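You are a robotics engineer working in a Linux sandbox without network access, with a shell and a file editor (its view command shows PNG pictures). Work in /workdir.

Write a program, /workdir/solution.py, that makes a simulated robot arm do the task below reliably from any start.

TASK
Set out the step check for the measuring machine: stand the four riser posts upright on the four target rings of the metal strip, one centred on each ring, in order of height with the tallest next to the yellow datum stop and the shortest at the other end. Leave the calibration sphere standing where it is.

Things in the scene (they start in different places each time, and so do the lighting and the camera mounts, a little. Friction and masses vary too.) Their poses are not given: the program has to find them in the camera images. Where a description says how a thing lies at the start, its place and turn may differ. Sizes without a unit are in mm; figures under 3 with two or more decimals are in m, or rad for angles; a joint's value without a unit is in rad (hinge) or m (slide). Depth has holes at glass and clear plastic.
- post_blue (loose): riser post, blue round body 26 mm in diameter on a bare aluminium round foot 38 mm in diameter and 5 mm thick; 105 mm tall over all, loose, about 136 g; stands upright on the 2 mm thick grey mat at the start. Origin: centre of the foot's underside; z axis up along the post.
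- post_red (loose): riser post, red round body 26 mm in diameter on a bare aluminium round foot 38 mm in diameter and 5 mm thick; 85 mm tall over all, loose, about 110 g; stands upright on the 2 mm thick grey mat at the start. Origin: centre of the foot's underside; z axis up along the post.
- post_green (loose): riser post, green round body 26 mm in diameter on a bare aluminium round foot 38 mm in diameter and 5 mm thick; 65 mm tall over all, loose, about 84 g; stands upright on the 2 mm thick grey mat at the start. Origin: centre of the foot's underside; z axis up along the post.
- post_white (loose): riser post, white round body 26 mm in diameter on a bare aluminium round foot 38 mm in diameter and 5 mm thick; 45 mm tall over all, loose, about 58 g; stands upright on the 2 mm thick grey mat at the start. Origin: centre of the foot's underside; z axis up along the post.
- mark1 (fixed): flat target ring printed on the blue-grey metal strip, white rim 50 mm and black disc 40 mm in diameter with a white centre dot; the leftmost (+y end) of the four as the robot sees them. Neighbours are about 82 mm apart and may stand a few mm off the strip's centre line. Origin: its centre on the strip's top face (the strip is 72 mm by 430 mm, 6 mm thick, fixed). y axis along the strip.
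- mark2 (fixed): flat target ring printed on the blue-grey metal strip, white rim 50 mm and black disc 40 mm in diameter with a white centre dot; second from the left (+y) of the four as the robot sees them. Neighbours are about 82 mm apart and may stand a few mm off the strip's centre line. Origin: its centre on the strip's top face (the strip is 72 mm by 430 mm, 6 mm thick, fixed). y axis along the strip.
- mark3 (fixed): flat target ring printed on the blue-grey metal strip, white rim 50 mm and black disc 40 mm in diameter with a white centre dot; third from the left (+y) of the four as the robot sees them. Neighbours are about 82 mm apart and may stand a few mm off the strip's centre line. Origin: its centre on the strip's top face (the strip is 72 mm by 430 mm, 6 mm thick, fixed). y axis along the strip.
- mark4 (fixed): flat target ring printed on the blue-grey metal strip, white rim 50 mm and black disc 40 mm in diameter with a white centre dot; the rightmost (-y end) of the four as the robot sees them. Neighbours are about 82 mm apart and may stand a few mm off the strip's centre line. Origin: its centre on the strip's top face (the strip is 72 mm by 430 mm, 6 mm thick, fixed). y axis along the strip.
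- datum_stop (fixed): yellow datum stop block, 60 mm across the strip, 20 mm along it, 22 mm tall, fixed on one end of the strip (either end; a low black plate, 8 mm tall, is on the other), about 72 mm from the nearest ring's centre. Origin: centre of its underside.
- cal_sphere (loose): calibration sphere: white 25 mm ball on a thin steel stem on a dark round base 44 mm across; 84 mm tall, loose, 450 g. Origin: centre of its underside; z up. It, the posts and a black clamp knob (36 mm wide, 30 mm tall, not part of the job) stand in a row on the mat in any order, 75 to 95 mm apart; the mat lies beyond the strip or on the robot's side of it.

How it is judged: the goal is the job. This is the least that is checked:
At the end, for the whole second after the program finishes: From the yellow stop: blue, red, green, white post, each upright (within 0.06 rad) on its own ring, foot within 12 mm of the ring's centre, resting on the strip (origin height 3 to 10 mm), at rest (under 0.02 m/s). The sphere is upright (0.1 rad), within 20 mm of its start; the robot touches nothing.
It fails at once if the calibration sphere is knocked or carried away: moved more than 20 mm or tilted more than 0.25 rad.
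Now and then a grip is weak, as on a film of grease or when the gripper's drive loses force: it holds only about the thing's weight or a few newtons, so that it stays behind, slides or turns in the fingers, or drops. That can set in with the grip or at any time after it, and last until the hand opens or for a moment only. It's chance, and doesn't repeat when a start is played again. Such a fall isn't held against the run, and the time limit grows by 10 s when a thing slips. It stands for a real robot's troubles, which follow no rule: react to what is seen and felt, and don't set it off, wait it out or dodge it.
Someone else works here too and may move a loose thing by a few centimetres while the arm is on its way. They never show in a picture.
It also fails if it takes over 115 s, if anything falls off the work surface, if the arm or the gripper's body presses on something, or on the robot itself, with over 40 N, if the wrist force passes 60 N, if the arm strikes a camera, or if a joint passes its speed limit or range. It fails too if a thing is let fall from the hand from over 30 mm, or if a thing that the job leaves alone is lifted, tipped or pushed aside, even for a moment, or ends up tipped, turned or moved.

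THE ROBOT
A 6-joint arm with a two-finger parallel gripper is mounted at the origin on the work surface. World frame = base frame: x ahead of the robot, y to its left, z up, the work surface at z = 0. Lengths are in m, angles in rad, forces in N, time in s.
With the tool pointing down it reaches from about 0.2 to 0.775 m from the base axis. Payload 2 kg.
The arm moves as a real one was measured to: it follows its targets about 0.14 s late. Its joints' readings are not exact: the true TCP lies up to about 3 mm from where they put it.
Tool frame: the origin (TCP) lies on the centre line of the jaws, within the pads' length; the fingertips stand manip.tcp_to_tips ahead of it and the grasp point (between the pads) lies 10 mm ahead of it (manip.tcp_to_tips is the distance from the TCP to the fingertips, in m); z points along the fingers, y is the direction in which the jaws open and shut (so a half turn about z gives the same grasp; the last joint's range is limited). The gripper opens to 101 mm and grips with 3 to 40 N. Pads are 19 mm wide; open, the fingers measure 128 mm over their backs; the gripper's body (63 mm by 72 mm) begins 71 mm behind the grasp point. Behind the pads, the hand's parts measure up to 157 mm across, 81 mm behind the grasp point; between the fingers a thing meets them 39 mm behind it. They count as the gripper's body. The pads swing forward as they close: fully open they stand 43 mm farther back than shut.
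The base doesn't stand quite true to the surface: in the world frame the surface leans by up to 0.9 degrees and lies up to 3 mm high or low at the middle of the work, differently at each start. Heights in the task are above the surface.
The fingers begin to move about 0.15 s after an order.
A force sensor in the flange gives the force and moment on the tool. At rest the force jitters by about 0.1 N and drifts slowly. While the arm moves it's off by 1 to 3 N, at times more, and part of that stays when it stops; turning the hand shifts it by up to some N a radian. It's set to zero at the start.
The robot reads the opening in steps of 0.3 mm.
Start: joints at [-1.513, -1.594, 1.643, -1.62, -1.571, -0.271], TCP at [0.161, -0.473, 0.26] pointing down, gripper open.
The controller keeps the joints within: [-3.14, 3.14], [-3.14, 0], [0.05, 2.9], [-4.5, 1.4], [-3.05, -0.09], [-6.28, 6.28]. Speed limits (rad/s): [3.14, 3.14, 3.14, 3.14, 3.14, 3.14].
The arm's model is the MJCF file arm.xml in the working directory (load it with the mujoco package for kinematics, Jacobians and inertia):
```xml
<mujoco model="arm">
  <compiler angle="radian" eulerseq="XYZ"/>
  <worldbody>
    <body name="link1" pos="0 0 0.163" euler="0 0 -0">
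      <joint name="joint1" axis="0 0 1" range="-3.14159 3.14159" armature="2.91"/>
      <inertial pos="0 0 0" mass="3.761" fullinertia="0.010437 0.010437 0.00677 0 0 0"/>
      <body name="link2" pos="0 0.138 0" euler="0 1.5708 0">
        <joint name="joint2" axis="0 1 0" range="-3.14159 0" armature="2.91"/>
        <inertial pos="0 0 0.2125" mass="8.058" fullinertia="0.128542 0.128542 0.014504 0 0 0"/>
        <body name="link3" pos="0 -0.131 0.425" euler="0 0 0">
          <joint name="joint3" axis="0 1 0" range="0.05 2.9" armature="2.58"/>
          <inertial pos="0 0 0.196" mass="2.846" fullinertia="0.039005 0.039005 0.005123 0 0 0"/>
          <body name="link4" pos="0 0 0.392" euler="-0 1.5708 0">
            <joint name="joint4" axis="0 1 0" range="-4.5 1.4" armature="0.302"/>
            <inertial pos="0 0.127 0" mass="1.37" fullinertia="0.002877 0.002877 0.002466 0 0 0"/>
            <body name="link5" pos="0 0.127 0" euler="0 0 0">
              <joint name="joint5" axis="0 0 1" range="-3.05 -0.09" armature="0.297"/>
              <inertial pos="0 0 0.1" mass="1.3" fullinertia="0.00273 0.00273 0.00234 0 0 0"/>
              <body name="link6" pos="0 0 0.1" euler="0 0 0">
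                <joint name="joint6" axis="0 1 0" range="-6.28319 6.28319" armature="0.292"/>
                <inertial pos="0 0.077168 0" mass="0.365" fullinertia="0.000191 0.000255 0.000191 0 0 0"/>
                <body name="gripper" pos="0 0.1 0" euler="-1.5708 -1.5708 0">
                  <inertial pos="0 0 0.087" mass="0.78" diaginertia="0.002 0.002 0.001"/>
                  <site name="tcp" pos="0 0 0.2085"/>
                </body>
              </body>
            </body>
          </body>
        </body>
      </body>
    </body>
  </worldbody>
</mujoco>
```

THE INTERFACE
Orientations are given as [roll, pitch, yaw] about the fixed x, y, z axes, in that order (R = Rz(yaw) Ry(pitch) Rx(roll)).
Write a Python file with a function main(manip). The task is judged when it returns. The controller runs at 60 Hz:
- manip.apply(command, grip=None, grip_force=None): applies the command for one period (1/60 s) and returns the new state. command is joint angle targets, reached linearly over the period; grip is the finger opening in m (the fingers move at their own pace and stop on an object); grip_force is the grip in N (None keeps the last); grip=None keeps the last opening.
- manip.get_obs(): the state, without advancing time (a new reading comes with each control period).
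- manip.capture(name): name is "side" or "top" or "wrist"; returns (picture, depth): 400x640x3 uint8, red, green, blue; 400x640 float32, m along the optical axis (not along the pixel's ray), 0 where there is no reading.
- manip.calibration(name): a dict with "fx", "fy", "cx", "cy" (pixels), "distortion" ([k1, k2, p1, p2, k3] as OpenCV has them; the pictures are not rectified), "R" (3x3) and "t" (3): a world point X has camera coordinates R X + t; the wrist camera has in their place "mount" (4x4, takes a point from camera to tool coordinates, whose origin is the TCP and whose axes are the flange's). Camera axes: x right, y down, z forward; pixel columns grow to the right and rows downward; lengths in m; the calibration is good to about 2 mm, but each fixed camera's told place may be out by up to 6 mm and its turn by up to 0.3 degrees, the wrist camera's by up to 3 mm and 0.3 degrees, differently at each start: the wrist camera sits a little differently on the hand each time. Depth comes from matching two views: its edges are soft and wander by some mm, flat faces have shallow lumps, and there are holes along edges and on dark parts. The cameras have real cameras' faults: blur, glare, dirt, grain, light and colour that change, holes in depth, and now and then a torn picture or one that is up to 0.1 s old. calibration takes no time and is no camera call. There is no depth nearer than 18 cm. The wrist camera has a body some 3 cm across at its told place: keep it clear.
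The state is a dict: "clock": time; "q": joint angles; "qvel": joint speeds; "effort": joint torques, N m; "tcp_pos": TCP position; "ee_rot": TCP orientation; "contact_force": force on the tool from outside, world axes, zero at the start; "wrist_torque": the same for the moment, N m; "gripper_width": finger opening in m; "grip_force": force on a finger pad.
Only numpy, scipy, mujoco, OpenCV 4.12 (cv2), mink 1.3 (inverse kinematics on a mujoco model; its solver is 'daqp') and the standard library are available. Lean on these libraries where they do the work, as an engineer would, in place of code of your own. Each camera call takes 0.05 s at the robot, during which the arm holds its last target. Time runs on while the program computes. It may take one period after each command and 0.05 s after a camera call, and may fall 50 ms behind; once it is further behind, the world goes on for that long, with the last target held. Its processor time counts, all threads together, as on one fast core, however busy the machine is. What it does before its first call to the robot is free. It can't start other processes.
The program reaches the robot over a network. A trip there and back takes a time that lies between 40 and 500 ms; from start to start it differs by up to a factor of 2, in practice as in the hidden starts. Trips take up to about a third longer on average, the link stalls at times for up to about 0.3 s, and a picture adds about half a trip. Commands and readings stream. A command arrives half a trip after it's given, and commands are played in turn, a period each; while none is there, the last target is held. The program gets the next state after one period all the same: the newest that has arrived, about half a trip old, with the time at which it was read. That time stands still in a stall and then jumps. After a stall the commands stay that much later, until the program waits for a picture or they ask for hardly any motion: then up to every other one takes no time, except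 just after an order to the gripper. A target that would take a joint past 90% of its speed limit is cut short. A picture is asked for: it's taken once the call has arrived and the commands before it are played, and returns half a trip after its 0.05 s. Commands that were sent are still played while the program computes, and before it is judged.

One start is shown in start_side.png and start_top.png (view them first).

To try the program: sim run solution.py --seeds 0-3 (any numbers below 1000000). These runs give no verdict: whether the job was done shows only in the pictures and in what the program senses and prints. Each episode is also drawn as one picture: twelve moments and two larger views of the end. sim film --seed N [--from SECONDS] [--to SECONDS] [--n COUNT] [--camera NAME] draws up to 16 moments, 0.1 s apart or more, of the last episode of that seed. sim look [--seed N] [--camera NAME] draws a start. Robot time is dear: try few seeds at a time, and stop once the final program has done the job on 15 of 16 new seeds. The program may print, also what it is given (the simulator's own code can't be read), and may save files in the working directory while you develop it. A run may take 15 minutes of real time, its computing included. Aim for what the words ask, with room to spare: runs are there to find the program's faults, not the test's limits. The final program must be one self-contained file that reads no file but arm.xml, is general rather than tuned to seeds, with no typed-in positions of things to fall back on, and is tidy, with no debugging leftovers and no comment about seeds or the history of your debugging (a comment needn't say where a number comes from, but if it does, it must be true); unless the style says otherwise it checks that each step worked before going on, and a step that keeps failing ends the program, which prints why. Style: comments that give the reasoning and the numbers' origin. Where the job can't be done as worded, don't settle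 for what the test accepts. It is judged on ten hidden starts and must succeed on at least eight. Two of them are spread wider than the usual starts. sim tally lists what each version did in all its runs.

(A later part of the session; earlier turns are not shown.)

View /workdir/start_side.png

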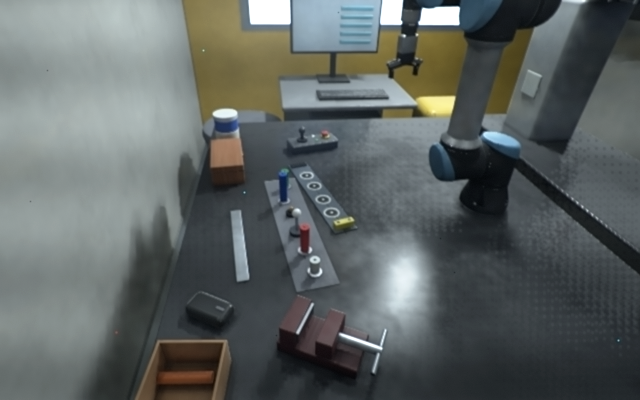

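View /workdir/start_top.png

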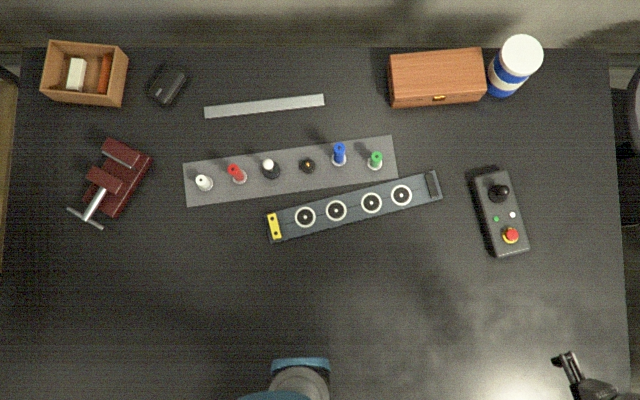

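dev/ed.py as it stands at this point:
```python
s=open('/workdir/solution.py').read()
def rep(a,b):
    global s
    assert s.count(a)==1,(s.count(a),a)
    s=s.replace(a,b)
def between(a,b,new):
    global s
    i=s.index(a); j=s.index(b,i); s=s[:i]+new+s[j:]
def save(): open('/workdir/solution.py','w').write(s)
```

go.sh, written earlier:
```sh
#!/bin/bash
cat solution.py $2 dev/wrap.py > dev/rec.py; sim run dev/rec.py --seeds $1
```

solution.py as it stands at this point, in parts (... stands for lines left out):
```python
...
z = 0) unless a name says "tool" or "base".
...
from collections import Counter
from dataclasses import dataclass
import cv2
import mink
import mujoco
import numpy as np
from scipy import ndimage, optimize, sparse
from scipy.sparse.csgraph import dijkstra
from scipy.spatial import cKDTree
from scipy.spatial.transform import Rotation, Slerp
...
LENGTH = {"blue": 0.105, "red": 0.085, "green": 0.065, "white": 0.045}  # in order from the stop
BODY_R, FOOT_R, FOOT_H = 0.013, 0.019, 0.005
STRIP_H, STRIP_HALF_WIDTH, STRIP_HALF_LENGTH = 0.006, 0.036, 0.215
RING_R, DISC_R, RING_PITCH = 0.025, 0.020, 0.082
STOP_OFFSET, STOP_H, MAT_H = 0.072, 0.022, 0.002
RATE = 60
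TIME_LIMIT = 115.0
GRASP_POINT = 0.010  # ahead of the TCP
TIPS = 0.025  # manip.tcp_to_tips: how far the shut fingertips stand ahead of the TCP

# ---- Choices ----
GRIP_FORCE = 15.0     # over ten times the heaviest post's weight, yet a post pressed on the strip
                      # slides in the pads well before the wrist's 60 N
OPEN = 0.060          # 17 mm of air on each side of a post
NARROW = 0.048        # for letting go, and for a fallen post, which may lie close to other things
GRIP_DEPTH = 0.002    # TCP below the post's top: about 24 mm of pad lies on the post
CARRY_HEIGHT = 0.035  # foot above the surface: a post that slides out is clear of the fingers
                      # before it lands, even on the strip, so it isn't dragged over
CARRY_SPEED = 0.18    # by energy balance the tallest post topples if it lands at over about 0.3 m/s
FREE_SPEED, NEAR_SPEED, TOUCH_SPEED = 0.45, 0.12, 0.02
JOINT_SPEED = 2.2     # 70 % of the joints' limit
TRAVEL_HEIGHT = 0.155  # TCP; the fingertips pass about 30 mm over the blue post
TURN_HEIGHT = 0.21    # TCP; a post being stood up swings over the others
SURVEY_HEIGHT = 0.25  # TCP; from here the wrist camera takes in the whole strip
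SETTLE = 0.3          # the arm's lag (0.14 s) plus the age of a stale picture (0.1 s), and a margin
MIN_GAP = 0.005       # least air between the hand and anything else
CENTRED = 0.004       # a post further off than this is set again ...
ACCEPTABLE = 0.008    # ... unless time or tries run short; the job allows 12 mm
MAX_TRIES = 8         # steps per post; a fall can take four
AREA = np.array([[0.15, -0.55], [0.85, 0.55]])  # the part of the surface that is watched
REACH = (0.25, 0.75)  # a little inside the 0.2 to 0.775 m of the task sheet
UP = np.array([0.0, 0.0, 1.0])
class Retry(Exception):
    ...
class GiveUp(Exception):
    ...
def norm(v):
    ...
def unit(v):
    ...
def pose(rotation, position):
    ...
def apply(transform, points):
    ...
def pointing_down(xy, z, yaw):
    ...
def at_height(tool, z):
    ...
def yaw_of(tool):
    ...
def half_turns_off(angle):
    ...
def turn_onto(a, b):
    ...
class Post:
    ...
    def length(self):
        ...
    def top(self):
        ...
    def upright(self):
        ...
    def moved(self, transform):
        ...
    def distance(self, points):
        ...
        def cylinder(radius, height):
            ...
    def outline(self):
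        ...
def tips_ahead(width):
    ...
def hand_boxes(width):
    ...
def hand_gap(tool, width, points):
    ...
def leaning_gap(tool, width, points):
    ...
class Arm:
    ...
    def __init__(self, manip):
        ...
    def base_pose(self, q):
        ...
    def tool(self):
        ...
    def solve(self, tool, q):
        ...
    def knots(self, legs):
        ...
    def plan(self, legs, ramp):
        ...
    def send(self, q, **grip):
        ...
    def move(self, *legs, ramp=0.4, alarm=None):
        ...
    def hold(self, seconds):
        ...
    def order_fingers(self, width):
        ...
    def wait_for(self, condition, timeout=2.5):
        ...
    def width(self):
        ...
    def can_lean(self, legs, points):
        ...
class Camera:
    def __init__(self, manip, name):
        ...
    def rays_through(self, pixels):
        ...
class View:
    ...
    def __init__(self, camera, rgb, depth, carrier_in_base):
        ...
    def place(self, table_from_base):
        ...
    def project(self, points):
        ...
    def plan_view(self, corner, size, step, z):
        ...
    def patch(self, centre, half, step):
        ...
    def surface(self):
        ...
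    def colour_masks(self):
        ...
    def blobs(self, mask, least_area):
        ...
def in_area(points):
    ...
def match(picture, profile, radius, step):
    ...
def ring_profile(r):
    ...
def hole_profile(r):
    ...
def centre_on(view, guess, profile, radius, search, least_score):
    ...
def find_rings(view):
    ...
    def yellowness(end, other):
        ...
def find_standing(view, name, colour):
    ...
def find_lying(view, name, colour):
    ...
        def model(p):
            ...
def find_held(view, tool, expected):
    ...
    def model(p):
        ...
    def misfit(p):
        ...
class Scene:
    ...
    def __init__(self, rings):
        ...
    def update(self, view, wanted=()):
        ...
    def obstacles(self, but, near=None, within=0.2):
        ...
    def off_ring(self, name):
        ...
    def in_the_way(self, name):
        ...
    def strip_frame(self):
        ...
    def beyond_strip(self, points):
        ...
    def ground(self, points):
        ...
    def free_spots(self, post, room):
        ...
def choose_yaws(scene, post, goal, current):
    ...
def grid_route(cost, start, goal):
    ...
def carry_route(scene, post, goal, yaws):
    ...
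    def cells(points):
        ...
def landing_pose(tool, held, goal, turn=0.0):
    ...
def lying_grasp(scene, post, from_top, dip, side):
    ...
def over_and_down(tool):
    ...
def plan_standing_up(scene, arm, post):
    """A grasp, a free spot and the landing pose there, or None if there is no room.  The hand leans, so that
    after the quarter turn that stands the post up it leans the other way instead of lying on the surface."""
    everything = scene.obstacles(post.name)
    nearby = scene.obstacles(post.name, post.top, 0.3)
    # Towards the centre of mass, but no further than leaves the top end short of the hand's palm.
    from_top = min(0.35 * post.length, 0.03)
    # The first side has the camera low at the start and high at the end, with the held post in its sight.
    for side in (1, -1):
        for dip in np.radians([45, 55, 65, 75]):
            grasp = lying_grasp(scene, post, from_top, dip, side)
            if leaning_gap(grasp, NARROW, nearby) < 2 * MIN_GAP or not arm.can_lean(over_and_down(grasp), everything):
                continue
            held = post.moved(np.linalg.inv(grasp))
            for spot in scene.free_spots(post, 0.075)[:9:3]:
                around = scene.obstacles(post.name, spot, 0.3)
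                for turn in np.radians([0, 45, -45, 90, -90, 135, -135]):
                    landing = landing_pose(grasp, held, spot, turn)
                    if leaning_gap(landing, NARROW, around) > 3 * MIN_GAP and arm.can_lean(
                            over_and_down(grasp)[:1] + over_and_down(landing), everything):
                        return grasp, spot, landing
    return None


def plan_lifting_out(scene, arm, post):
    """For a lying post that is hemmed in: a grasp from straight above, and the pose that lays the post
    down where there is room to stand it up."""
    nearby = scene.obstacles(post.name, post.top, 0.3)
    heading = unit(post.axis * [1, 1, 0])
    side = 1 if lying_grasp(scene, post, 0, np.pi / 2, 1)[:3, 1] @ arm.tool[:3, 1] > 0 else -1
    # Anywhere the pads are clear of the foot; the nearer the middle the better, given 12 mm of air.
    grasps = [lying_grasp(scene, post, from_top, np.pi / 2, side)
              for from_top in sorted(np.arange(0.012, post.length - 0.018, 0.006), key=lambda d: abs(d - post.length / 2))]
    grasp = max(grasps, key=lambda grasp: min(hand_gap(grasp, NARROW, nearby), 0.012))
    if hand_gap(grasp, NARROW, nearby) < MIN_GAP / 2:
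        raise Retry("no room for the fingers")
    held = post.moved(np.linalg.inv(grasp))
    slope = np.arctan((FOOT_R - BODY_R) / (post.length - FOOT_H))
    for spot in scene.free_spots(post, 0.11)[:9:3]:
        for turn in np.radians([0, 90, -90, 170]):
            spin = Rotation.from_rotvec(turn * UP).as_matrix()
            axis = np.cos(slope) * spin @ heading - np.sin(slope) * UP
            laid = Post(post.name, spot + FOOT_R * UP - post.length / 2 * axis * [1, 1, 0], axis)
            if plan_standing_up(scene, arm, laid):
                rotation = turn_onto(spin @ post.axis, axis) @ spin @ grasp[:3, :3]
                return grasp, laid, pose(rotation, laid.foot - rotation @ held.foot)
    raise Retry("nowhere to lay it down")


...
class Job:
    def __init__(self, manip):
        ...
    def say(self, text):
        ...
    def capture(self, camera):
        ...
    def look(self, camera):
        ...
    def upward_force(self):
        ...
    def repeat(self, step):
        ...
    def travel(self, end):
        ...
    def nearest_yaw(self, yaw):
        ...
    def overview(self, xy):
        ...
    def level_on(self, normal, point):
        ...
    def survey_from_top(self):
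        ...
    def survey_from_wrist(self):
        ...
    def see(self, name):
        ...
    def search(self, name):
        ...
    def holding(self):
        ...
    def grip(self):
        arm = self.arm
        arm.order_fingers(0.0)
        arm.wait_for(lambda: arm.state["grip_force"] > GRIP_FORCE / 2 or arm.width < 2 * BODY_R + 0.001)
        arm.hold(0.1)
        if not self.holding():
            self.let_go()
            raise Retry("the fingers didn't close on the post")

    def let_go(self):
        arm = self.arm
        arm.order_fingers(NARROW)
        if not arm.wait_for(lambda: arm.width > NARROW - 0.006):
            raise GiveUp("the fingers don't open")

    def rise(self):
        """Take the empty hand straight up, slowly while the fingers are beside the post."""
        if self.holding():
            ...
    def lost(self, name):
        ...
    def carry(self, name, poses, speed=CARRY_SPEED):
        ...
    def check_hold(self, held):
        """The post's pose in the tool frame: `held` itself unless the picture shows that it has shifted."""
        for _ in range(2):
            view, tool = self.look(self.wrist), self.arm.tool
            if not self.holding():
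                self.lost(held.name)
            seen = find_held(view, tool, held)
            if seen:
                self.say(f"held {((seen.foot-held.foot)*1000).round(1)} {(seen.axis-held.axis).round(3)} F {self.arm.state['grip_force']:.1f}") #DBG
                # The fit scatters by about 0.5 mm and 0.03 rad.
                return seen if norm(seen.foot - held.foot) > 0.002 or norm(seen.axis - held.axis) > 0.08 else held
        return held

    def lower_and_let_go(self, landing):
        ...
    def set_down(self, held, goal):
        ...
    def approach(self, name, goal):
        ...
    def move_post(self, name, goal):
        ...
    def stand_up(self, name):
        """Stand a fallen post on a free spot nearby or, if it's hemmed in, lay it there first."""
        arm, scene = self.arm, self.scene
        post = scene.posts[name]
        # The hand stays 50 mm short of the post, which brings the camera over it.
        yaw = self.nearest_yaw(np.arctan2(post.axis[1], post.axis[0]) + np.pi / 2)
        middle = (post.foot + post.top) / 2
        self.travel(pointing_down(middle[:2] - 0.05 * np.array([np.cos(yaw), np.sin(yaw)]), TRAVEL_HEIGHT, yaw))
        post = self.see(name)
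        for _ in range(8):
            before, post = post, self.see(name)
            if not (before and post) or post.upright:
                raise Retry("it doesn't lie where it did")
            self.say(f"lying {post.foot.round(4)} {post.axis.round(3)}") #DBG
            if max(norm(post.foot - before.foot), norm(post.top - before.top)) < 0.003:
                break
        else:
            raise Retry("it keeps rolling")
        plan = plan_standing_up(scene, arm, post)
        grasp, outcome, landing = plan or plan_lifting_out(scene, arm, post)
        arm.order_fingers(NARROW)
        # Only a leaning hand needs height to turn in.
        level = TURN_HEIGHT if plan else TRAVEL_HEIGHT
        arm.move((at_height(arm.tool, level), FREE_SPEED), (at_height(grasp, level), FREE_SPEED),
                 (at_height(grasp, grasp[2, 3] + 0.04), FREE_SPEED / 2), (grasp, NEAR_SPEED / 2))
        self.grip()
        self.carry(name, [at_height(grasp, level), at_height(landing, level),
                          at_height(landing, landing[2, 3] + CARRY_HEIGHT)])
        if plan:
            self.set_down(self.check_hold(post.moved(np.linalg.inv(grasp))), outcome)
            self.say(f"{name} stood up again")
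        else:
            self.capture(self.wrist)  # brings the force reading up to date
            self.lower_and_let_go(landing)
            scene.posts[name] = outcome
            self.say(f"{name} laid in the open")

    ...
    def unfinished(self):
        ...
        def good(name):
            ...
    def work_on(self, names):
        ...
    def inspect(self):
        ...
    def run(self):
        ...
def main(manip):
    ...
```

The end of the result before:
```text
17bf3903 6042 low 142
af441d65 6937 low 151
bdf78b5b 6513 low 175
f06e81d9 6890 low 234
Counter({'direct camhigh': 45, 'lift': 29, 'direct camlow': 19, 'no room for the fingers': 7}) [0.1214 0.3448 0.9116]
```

```bash
cd /workdir; python3 - <<'EOF'
import sys; sys.path.insert(0,'dev')
from ed import *
rep("    for side in (1, -1):\n        for dip","    for side in (-1, 1):\n        for dip")
rep("min(hand_gap(grasp, NARROW, nearby), 0.012))\n    if hand_gap(grasp, NARROW, nearby)","min(hand_gap(grasp, TIGHT, nearby), 0.012))\n    if hand_gap(grasp, TIGHT, nearby)")
rep("NARROW = 0.048        # for letting go, and for a fallen post, which may lie close to other things","NARROW = 0.048        # for letting go between the neighbours, and for a fallen post\nTIGHT = 0.038         # for a fallen post that is hemmed in: 6 mm of air on each side")
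rep("arm.order_fingers(NARROW)\n        # Only","arm.order_fingers(NARROW if plan else TIGHT)\n        # Only")
rep("""        if not self.holding():
            self.let_go()
            raise Retry("the fingers didn't""","""        if not self.holding():
            self.let_go(opening)
            raise Retry("the fingers didn't""")
rep("        arm = self.arm\n        arm.order_fingers(0.0)","        arm, opening = self.arm, self.arm.width\n        arm.order_fingers(0.0)")
rep("""    def let_go(self):
        arm = self.arm
        arm.order_fingers(NARROW)
        if not arm.wait_for(lambda: arm.width > NARROW - 0.006):""","""    def let_go(self, opening=NARROW):
        arm = self.arm
        arm.order_fingers(opening)
        if not arm.wait_for(lambda: arm.width > opening - 0.004):""")
save()
EOF
python3 dev/t2.py; dev/go.sh 9 dev/h_drop.py;  dev/go.sh 10 dev/h_drop.py
```

```text
17bf3903 6042 low 142
af441d65 6937 low 151
bdf78b5b 6513 low 175
f06e81d9 6890 low 234
Counter({'direct camlow': 64, 'lift': 30, 'no room for the fingers': 6}) [0.1334 0.2704 1.0769]
seed 9: stopped at 115.01 s: out of time (115.01 s, 0.41 s of it while the program computed)
  peaks (forces smoothed over 0.04 s; joint_speed as a share of its limit): {'wrist_N': 42.59, 'joint_speed': 0.7}
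  printed:
      5.2 s  calibrated [-1.  -1.4  0. ] [[0.3, -0.1, 0.0], [0.0, -0.1, 0.0], [0.0, 0.1, 0.0], [0.0, 0.1, 0.0]] [-2.21700576e-03  1.12092337e-03  1.75723901e-06] [-6.69134862e-03 -3.07073593e-03 -5.03069808e-17] twist -0.0293 [[0.6923, -0.0178, 0.006], [0.6696, 0.0554, 0.006], [0.6471, 0.1399, 0.006], [0.6187, 0.2132, 0.006]]
      6.7 s  saw white [0.4499 0.2576 0.0021] moved [-1.5  1.4 -0. ]
      7.9 s  saw white [0.4501 0.2575 0.0021] moved [ 0.2 -0.1 -0. ]
     10.3 s  held [ 0.1  0.  -0.1] [0.024 0.    0.   ] F 13.4
     10.3 s  level 0.035 n 12 yaws [-102. -102.]
     11.6 s  white: it slipped out of the fingers
     14.9 s  saw white [0.5624 0.2198 0.0035] moved [-0.2 -0.6 -0. ]
     16.1 s  saw white [0.562  0.2194 0.0038] moved [-0.5 -0.5  0.3]
     18.5 s  held [-8.6  0.  -3.4] [ 0.146 -0.     0.011] F 13.0
     20.1 s  next 0.001 force 23.7 grip 11.7
     21.5 s  white: it slid in the fingers and was put back
     24.3 s  saw white [0.5593 0.2178 0.0027] moved [-0.2 -0.2 -0.4]
     25.5 s  saw white [0.5585 0.2173 0.003 ] moved [-0.7 -0.5  0.3]
     27.9 s  held [-1.2  0.  23.6] [-0.122 -0.     0.007] F 13.1
     29.2 s  next 0.001 force 0.2 grip 13.1
     29.8 s  next 0.002 force 0.9 grip 13.1
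     30.5 s  next 0.003 force 1.1 grip 13.1
     31.1 s  next 0.0045 force 1.3 grip 13.1
     31.7 s  next None force 1.7 grip 13.1
     33.1 s  white: it slid in the fingers and was put back
     36.0 s  saw white [ 5.582e-01  2.155e-01 -1.000e-04] moved [ 0.1 -0.2 -0.2]
     37.2 s  saw white [ 5.579e-01  2.153e-01 -5.000e-04] moved [-0.3 -0.2 -0.4]
     39.5 s  held [-0.3  0.  -0.6] [0.029 0.    0.   ] F 13.6
     39.5 s  level 0.035 n 5 yaws [-132. -132.]
     40.8 s  held [-0.3  0.  -0.5] [0.021 0.    0.   ] F 13.6
     41.9 s  next 0.001 force -0.0 grip 13.6
     42.5 s  next 0.002 force 5.6 grip 14.1
     44.4 s  white set, 0.6 mm off its ring's centre
     45.9 s  saw green [ 0.5545 -0.0688  0.0024] moved [ 1.  -1.3  0.2]
     47.0 s  saw green [ 0.5546 -0.069   0.0024] moved [ 0.1 -0.2  0. ]
     50.3 s  held [-16.6   0.   -0.8] [ 0.262 -0.     0.035] F 14.0
     51.4 s  next 0.001 force 41.7 grip 18.5
     52.7 s  green: it slid in the fingers and was put back
     56.0 s  saw green [ 0.5565 -0.0685  0.0023] moved [-0.2 -0.  -0.4]
     57.1 s  saw green [ 0.5563 -0.0687  0.0023] moved [-0.2 -0.3  0. ]
     59.7 s  held [-0.1  0.   0.4] [ 0.006 -0.     0.   ] F 13.5
     59.7 s  level 0.035 n 15 yaws [-102. -102.]
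     61.9 s  held [-0.2  0.   0.1] [0.014 0.    0.   ] F 13.5
     63.0 s  next 0.001 force 1.5 grip 13.5
     63.7 s  next 0.002 force 10.1 grip 14.3
     65.4 s  green set, 0.6 mm off its ring's centre
     66.7 s  saw red [0.4735 0.1723 0.0021] moved [ 0.2 -0.3  0.4]
     67.7 s  saw red [0.474  0.1722 0.0022] moved [ 0.4 -0.1  0.1]
     70.0 s  held [-0.2  0.   0.1] [0.005 0.    0.   ] F 13.5
     70.0 s  level 0.035 n 15 yaws [-102. -102.]
     71.7 s  red: it slipped out of the fingers
     74.8 s  saw red [ 5.943e-01  7.260e-02 -2.000e-04] moved [-0.3  0.1  0. ]
     75.9 s  saw red [ 5.948e-01  7.260e-02 -1.000e-04] moved [0.6 0.  0.1]
     78.2 s  held [0.5 0.  0.2] [ 0.002 -0.     0.   ] F 13.8
     78.2 s  level 0.035 n 6 yaws [-162. -162.]
     79.5 s  held [0.5 0.  0.3] [0.003 0.    0.   ] F 13.8
     80.7 s  next 0.001 force 1.6 grip 13.9
     81.3 s  next 0.002 force 10.2 grip 14.6
     83.0 s  red set, 0.4 mm off its ring's centre
     84.3 s  saw blue [ 0.5744 -0.1496  0.0022] moved [ 0.2  0.5 -0. ]
     85.3 s  saw blue [ 0.5745 -0.1494  0.0023] moved [0.  0.2 0. ]
     87.6 s  held [-0.8  0.   0. ] [ 0.013 -0.     0.   ] F 13.6
     87.6 s  level 0.035 n 11 yaws [153. 153.]
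     89.0 s  blue: it slipped out of the fingers
     96.5 s  saw green [0.648  0.1402 0.0058] moved [-6.3 -4.   5.9]
     97.6 s  saw green [0.6479 0.1401 0.0057] moved [-0.  -0.1 -0.2]
     99.9 s  held [0.  0.  0.3] [0.005 0.    0.   ] F 13.5
     99.9 s  level 0.035 n 2 yaws [-71. -71.]
    100.8 s  held [-0.1  0.   0.1] [0.011 0.    0.   ] F 13.5
    101.9 s  next 0.001 force 1.0 grip 13.5
    102.5 s  next 0.002 force 9.2 grip 14.2
    104.3 s  green set, 0.7 mm off its ring's centre
    106.0 s  lying [ 0.6261 -0.0467  0.019 ] [-0.971 -0.234 -0.044]
    112.2 s  held [-1.  0. -1.] [0.012 0.    0.02 ] F 15.1
    113.4 s  next 0.001 force -0.0 grip 15.1
    114.0 s  next 0.002 force 7.5 grip 15.2
seed 9 drawn, picture: /workdir/pics/film_12_9.png
1 run
seed 10: ran (92.55 s, 0.32 s of it while the program computed)
  peaks (forces smoothed over 0.04 s; joint_speed as a share of its limit): {'wrist_N': 40.42, 'joint_speed': 0.7}
  printed:
      4.9 s  calibrated [-2.6  1.8  0. ] [[0.1, 0.0, 0.0], [0.1, 0.0, 0.0], [-0.1, 0.2, 0.0], [-0.4, 0.0, 0.0]] [ 1.39553972e-03 -1.69847580e-03  3.13122351e-06] [ 2.16064051e-03 -3.72824278e-04  5.20417043e-18] twist -0.0301 [[0.4377, -0.1584, 0.006], [0.4356, -0.0778, 0.006], [0.4355, 0.01, 0.006], [0.4388, 0.0922, 0.006]]
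      6.3 s  saw white [ 0.6508 -0.0541  0.0013] moved [-0.5  1.  -0.3]
      7.5 s  saw white [ 0.6504 -0.0542  0.0012] moved [-0.3 -0.2 -0. ]
      9.9 s  held [-0.1  0.   0.3] [-0.001  0.     0.   ] F 13.4
      9.9 s  level 0.035 n 15 yaws [-105. -105.]
     11.5 s  white: it slipped out of the fingers
     15.1 s  saw white [ 5.124e-01  5.770e-02 -5.000e-04] moved [ 0.1 -0.2 -0.1]
     16.3 s  saw white [ 5.125e-01  5.800e-02 -4.000e-04] moved [0.1 0.3 0.1]
     18.7 s  held [0.1 0.  0.2] [0.007 0.    0.   ] F 13.4
     18.7 s  level 0.035 n 6 yaws [180. 180.]
     20.1 s  held [0.2 0.  0.3] [-0. -0.  0.] F 13.4
     21.2 s  next 0.001 force 1.0 grip 13.5
     21.8 s  next 0.002 force 16.6 grip 14.9
     23.7 s  white set, 0.6 mm off its ring's centre
     25.1 s  saw green [0.6587 0.0272 0.0011] moved [2.9 2.1 0. ]
     26.2 s  saw green [0.6582 0.0275 0.0012] moved [-0.4  0.3  0.1]
     29.7 s  held [-15.6   0.   -0.5] [0.266 0.    0.036] F 13.4
     30.8 s  next 0.001 force 41.1 grip 17.2
     32.2 s  green: it slid in the fingers and was put back
     35.0 s  saw green [0.6609 0.0279 0.001 ] moved [-0.4  0.1 -0.1]
     36.1 s  saw green [0.6605 0.0278 0.0012] moved [-0.3 -0.1  0.1]
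     38.2 s  green: it slipped out of the fingers
     41.3 s  saw green [0.6608 0.0279 0.0011] moved [-0.1  0.2 -0.1]
     42.4 s  saw green [0.6606 0.0277 0.0012] moved [-0.2 -0.2  0.1]
     44.8 s  held [0.2 0.  0.7] [-0.011 -0.     0.   ] F 13.6
     44.8 s  level 0.035 n 16 yaws [-150. -150.]
     47.0 s  held [-0.   0.   0.5] [-0.004  0.     0.   ] F 13.6
     48.1 s  next 0.001 force 4.8 grip 13.9
     49.9 s  green set, 0.2 mm off its ring's centre
     51.6 s  saw red [ 0.6057 -0.3054  0.0014] moved [ 1.4  0.4 -0.1]
     52.6 s  saw red [ 0.6053 -0.3049  0.0014] moved [-0.5  0.5  0. ]
     55.0 s  held [0.3 0.  0.3] [-0.005  0.     0.   ] F 13.7
     55.0 s  level 0.035 n 17 yaws [-150. -150.]
     56.7 s  red: it slipped out of the fingers
     59.7 s  saw red [ 5.124e-01 -1.386e-01 -4.000e-04] moved [ 0.1 -0.1 -0.2]
     60.7 s  saw red [ 5.122e-01 -1.386e-01 -3.000e-04] moved [-0.1 -0.1  0.1]
     63.2 s  held [0.3 0.  0.3] [-0.007  0.     0.   ] F 13.5
     63.2 s  level 0.035 n 6 yaws [180. 180.]
     64.6 s  held [ 0.2 -0.   0.2] [-0.005 -0.     0.   ] F 13.5
     65.7 s  next 0.001 force 3.8 grip 13.9
     67.4 s  red set, 0.2 mm off its ring's centre
     68.8 s  saw blue [ 0.6422 -0.14    0.0014] moved [0.9 0.8 0.1]
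     69.8 s  saw blue [ 0.6422 -0.1402  0.0013] moved [-0.  -0.2 -0. ]
     72.1 s  held [-0.2  0.   0.1] [ 0.006 -0.     0.   ] F 13.5
     72.1 s  level 0.035 n 14 yaws [180. 180.]
     73.6 s  blue: it slipped out of the fingers
     76.4 s  saw blue [ 5.019e-01 -1.411e-01 -2.000e-04] moved [-0.   0.5 -0.3]
     77.4 s  saw blue [ 5.018e-01 -1.415e-01 -2.000e-04] moved [-0.1 -0.4  0.1]
     79.5 s  blue: it slipped out of the fingers
     82.4 s  saw blue [ 5.021e-01 -1.423e-01 -3.000e-04] moved [-0.  -0.3 -0.3]
     83.3 s  saw blue [ 5.020e-01 -1.421e-01 -1.000e-04] moved [-0.1  0.2  0.1]
     85.7 s  held [-0.1  0.   0.1] [0.001 0.    0.   ] F 13.8
     85.7 s  level 0.035 n 5 yaws [180. 180.]
     87.0 s  held [0.  0.  0.4] [0.002 0.    0.   ] F 13.8
     88.2 s  next 0.001 force 5.1 grip 14.3
     89.8 s  blue set, 0.2 mm off its ring's centre
     91.0 s  done; off centre: blue 0.5 mm, red 0.2 mm, green 0.9 mm, white 1.0 mm
    saved 93f6b1dc
seed 10 drawn, picture: /workdir/pics/film_13_10.png
1 run
```

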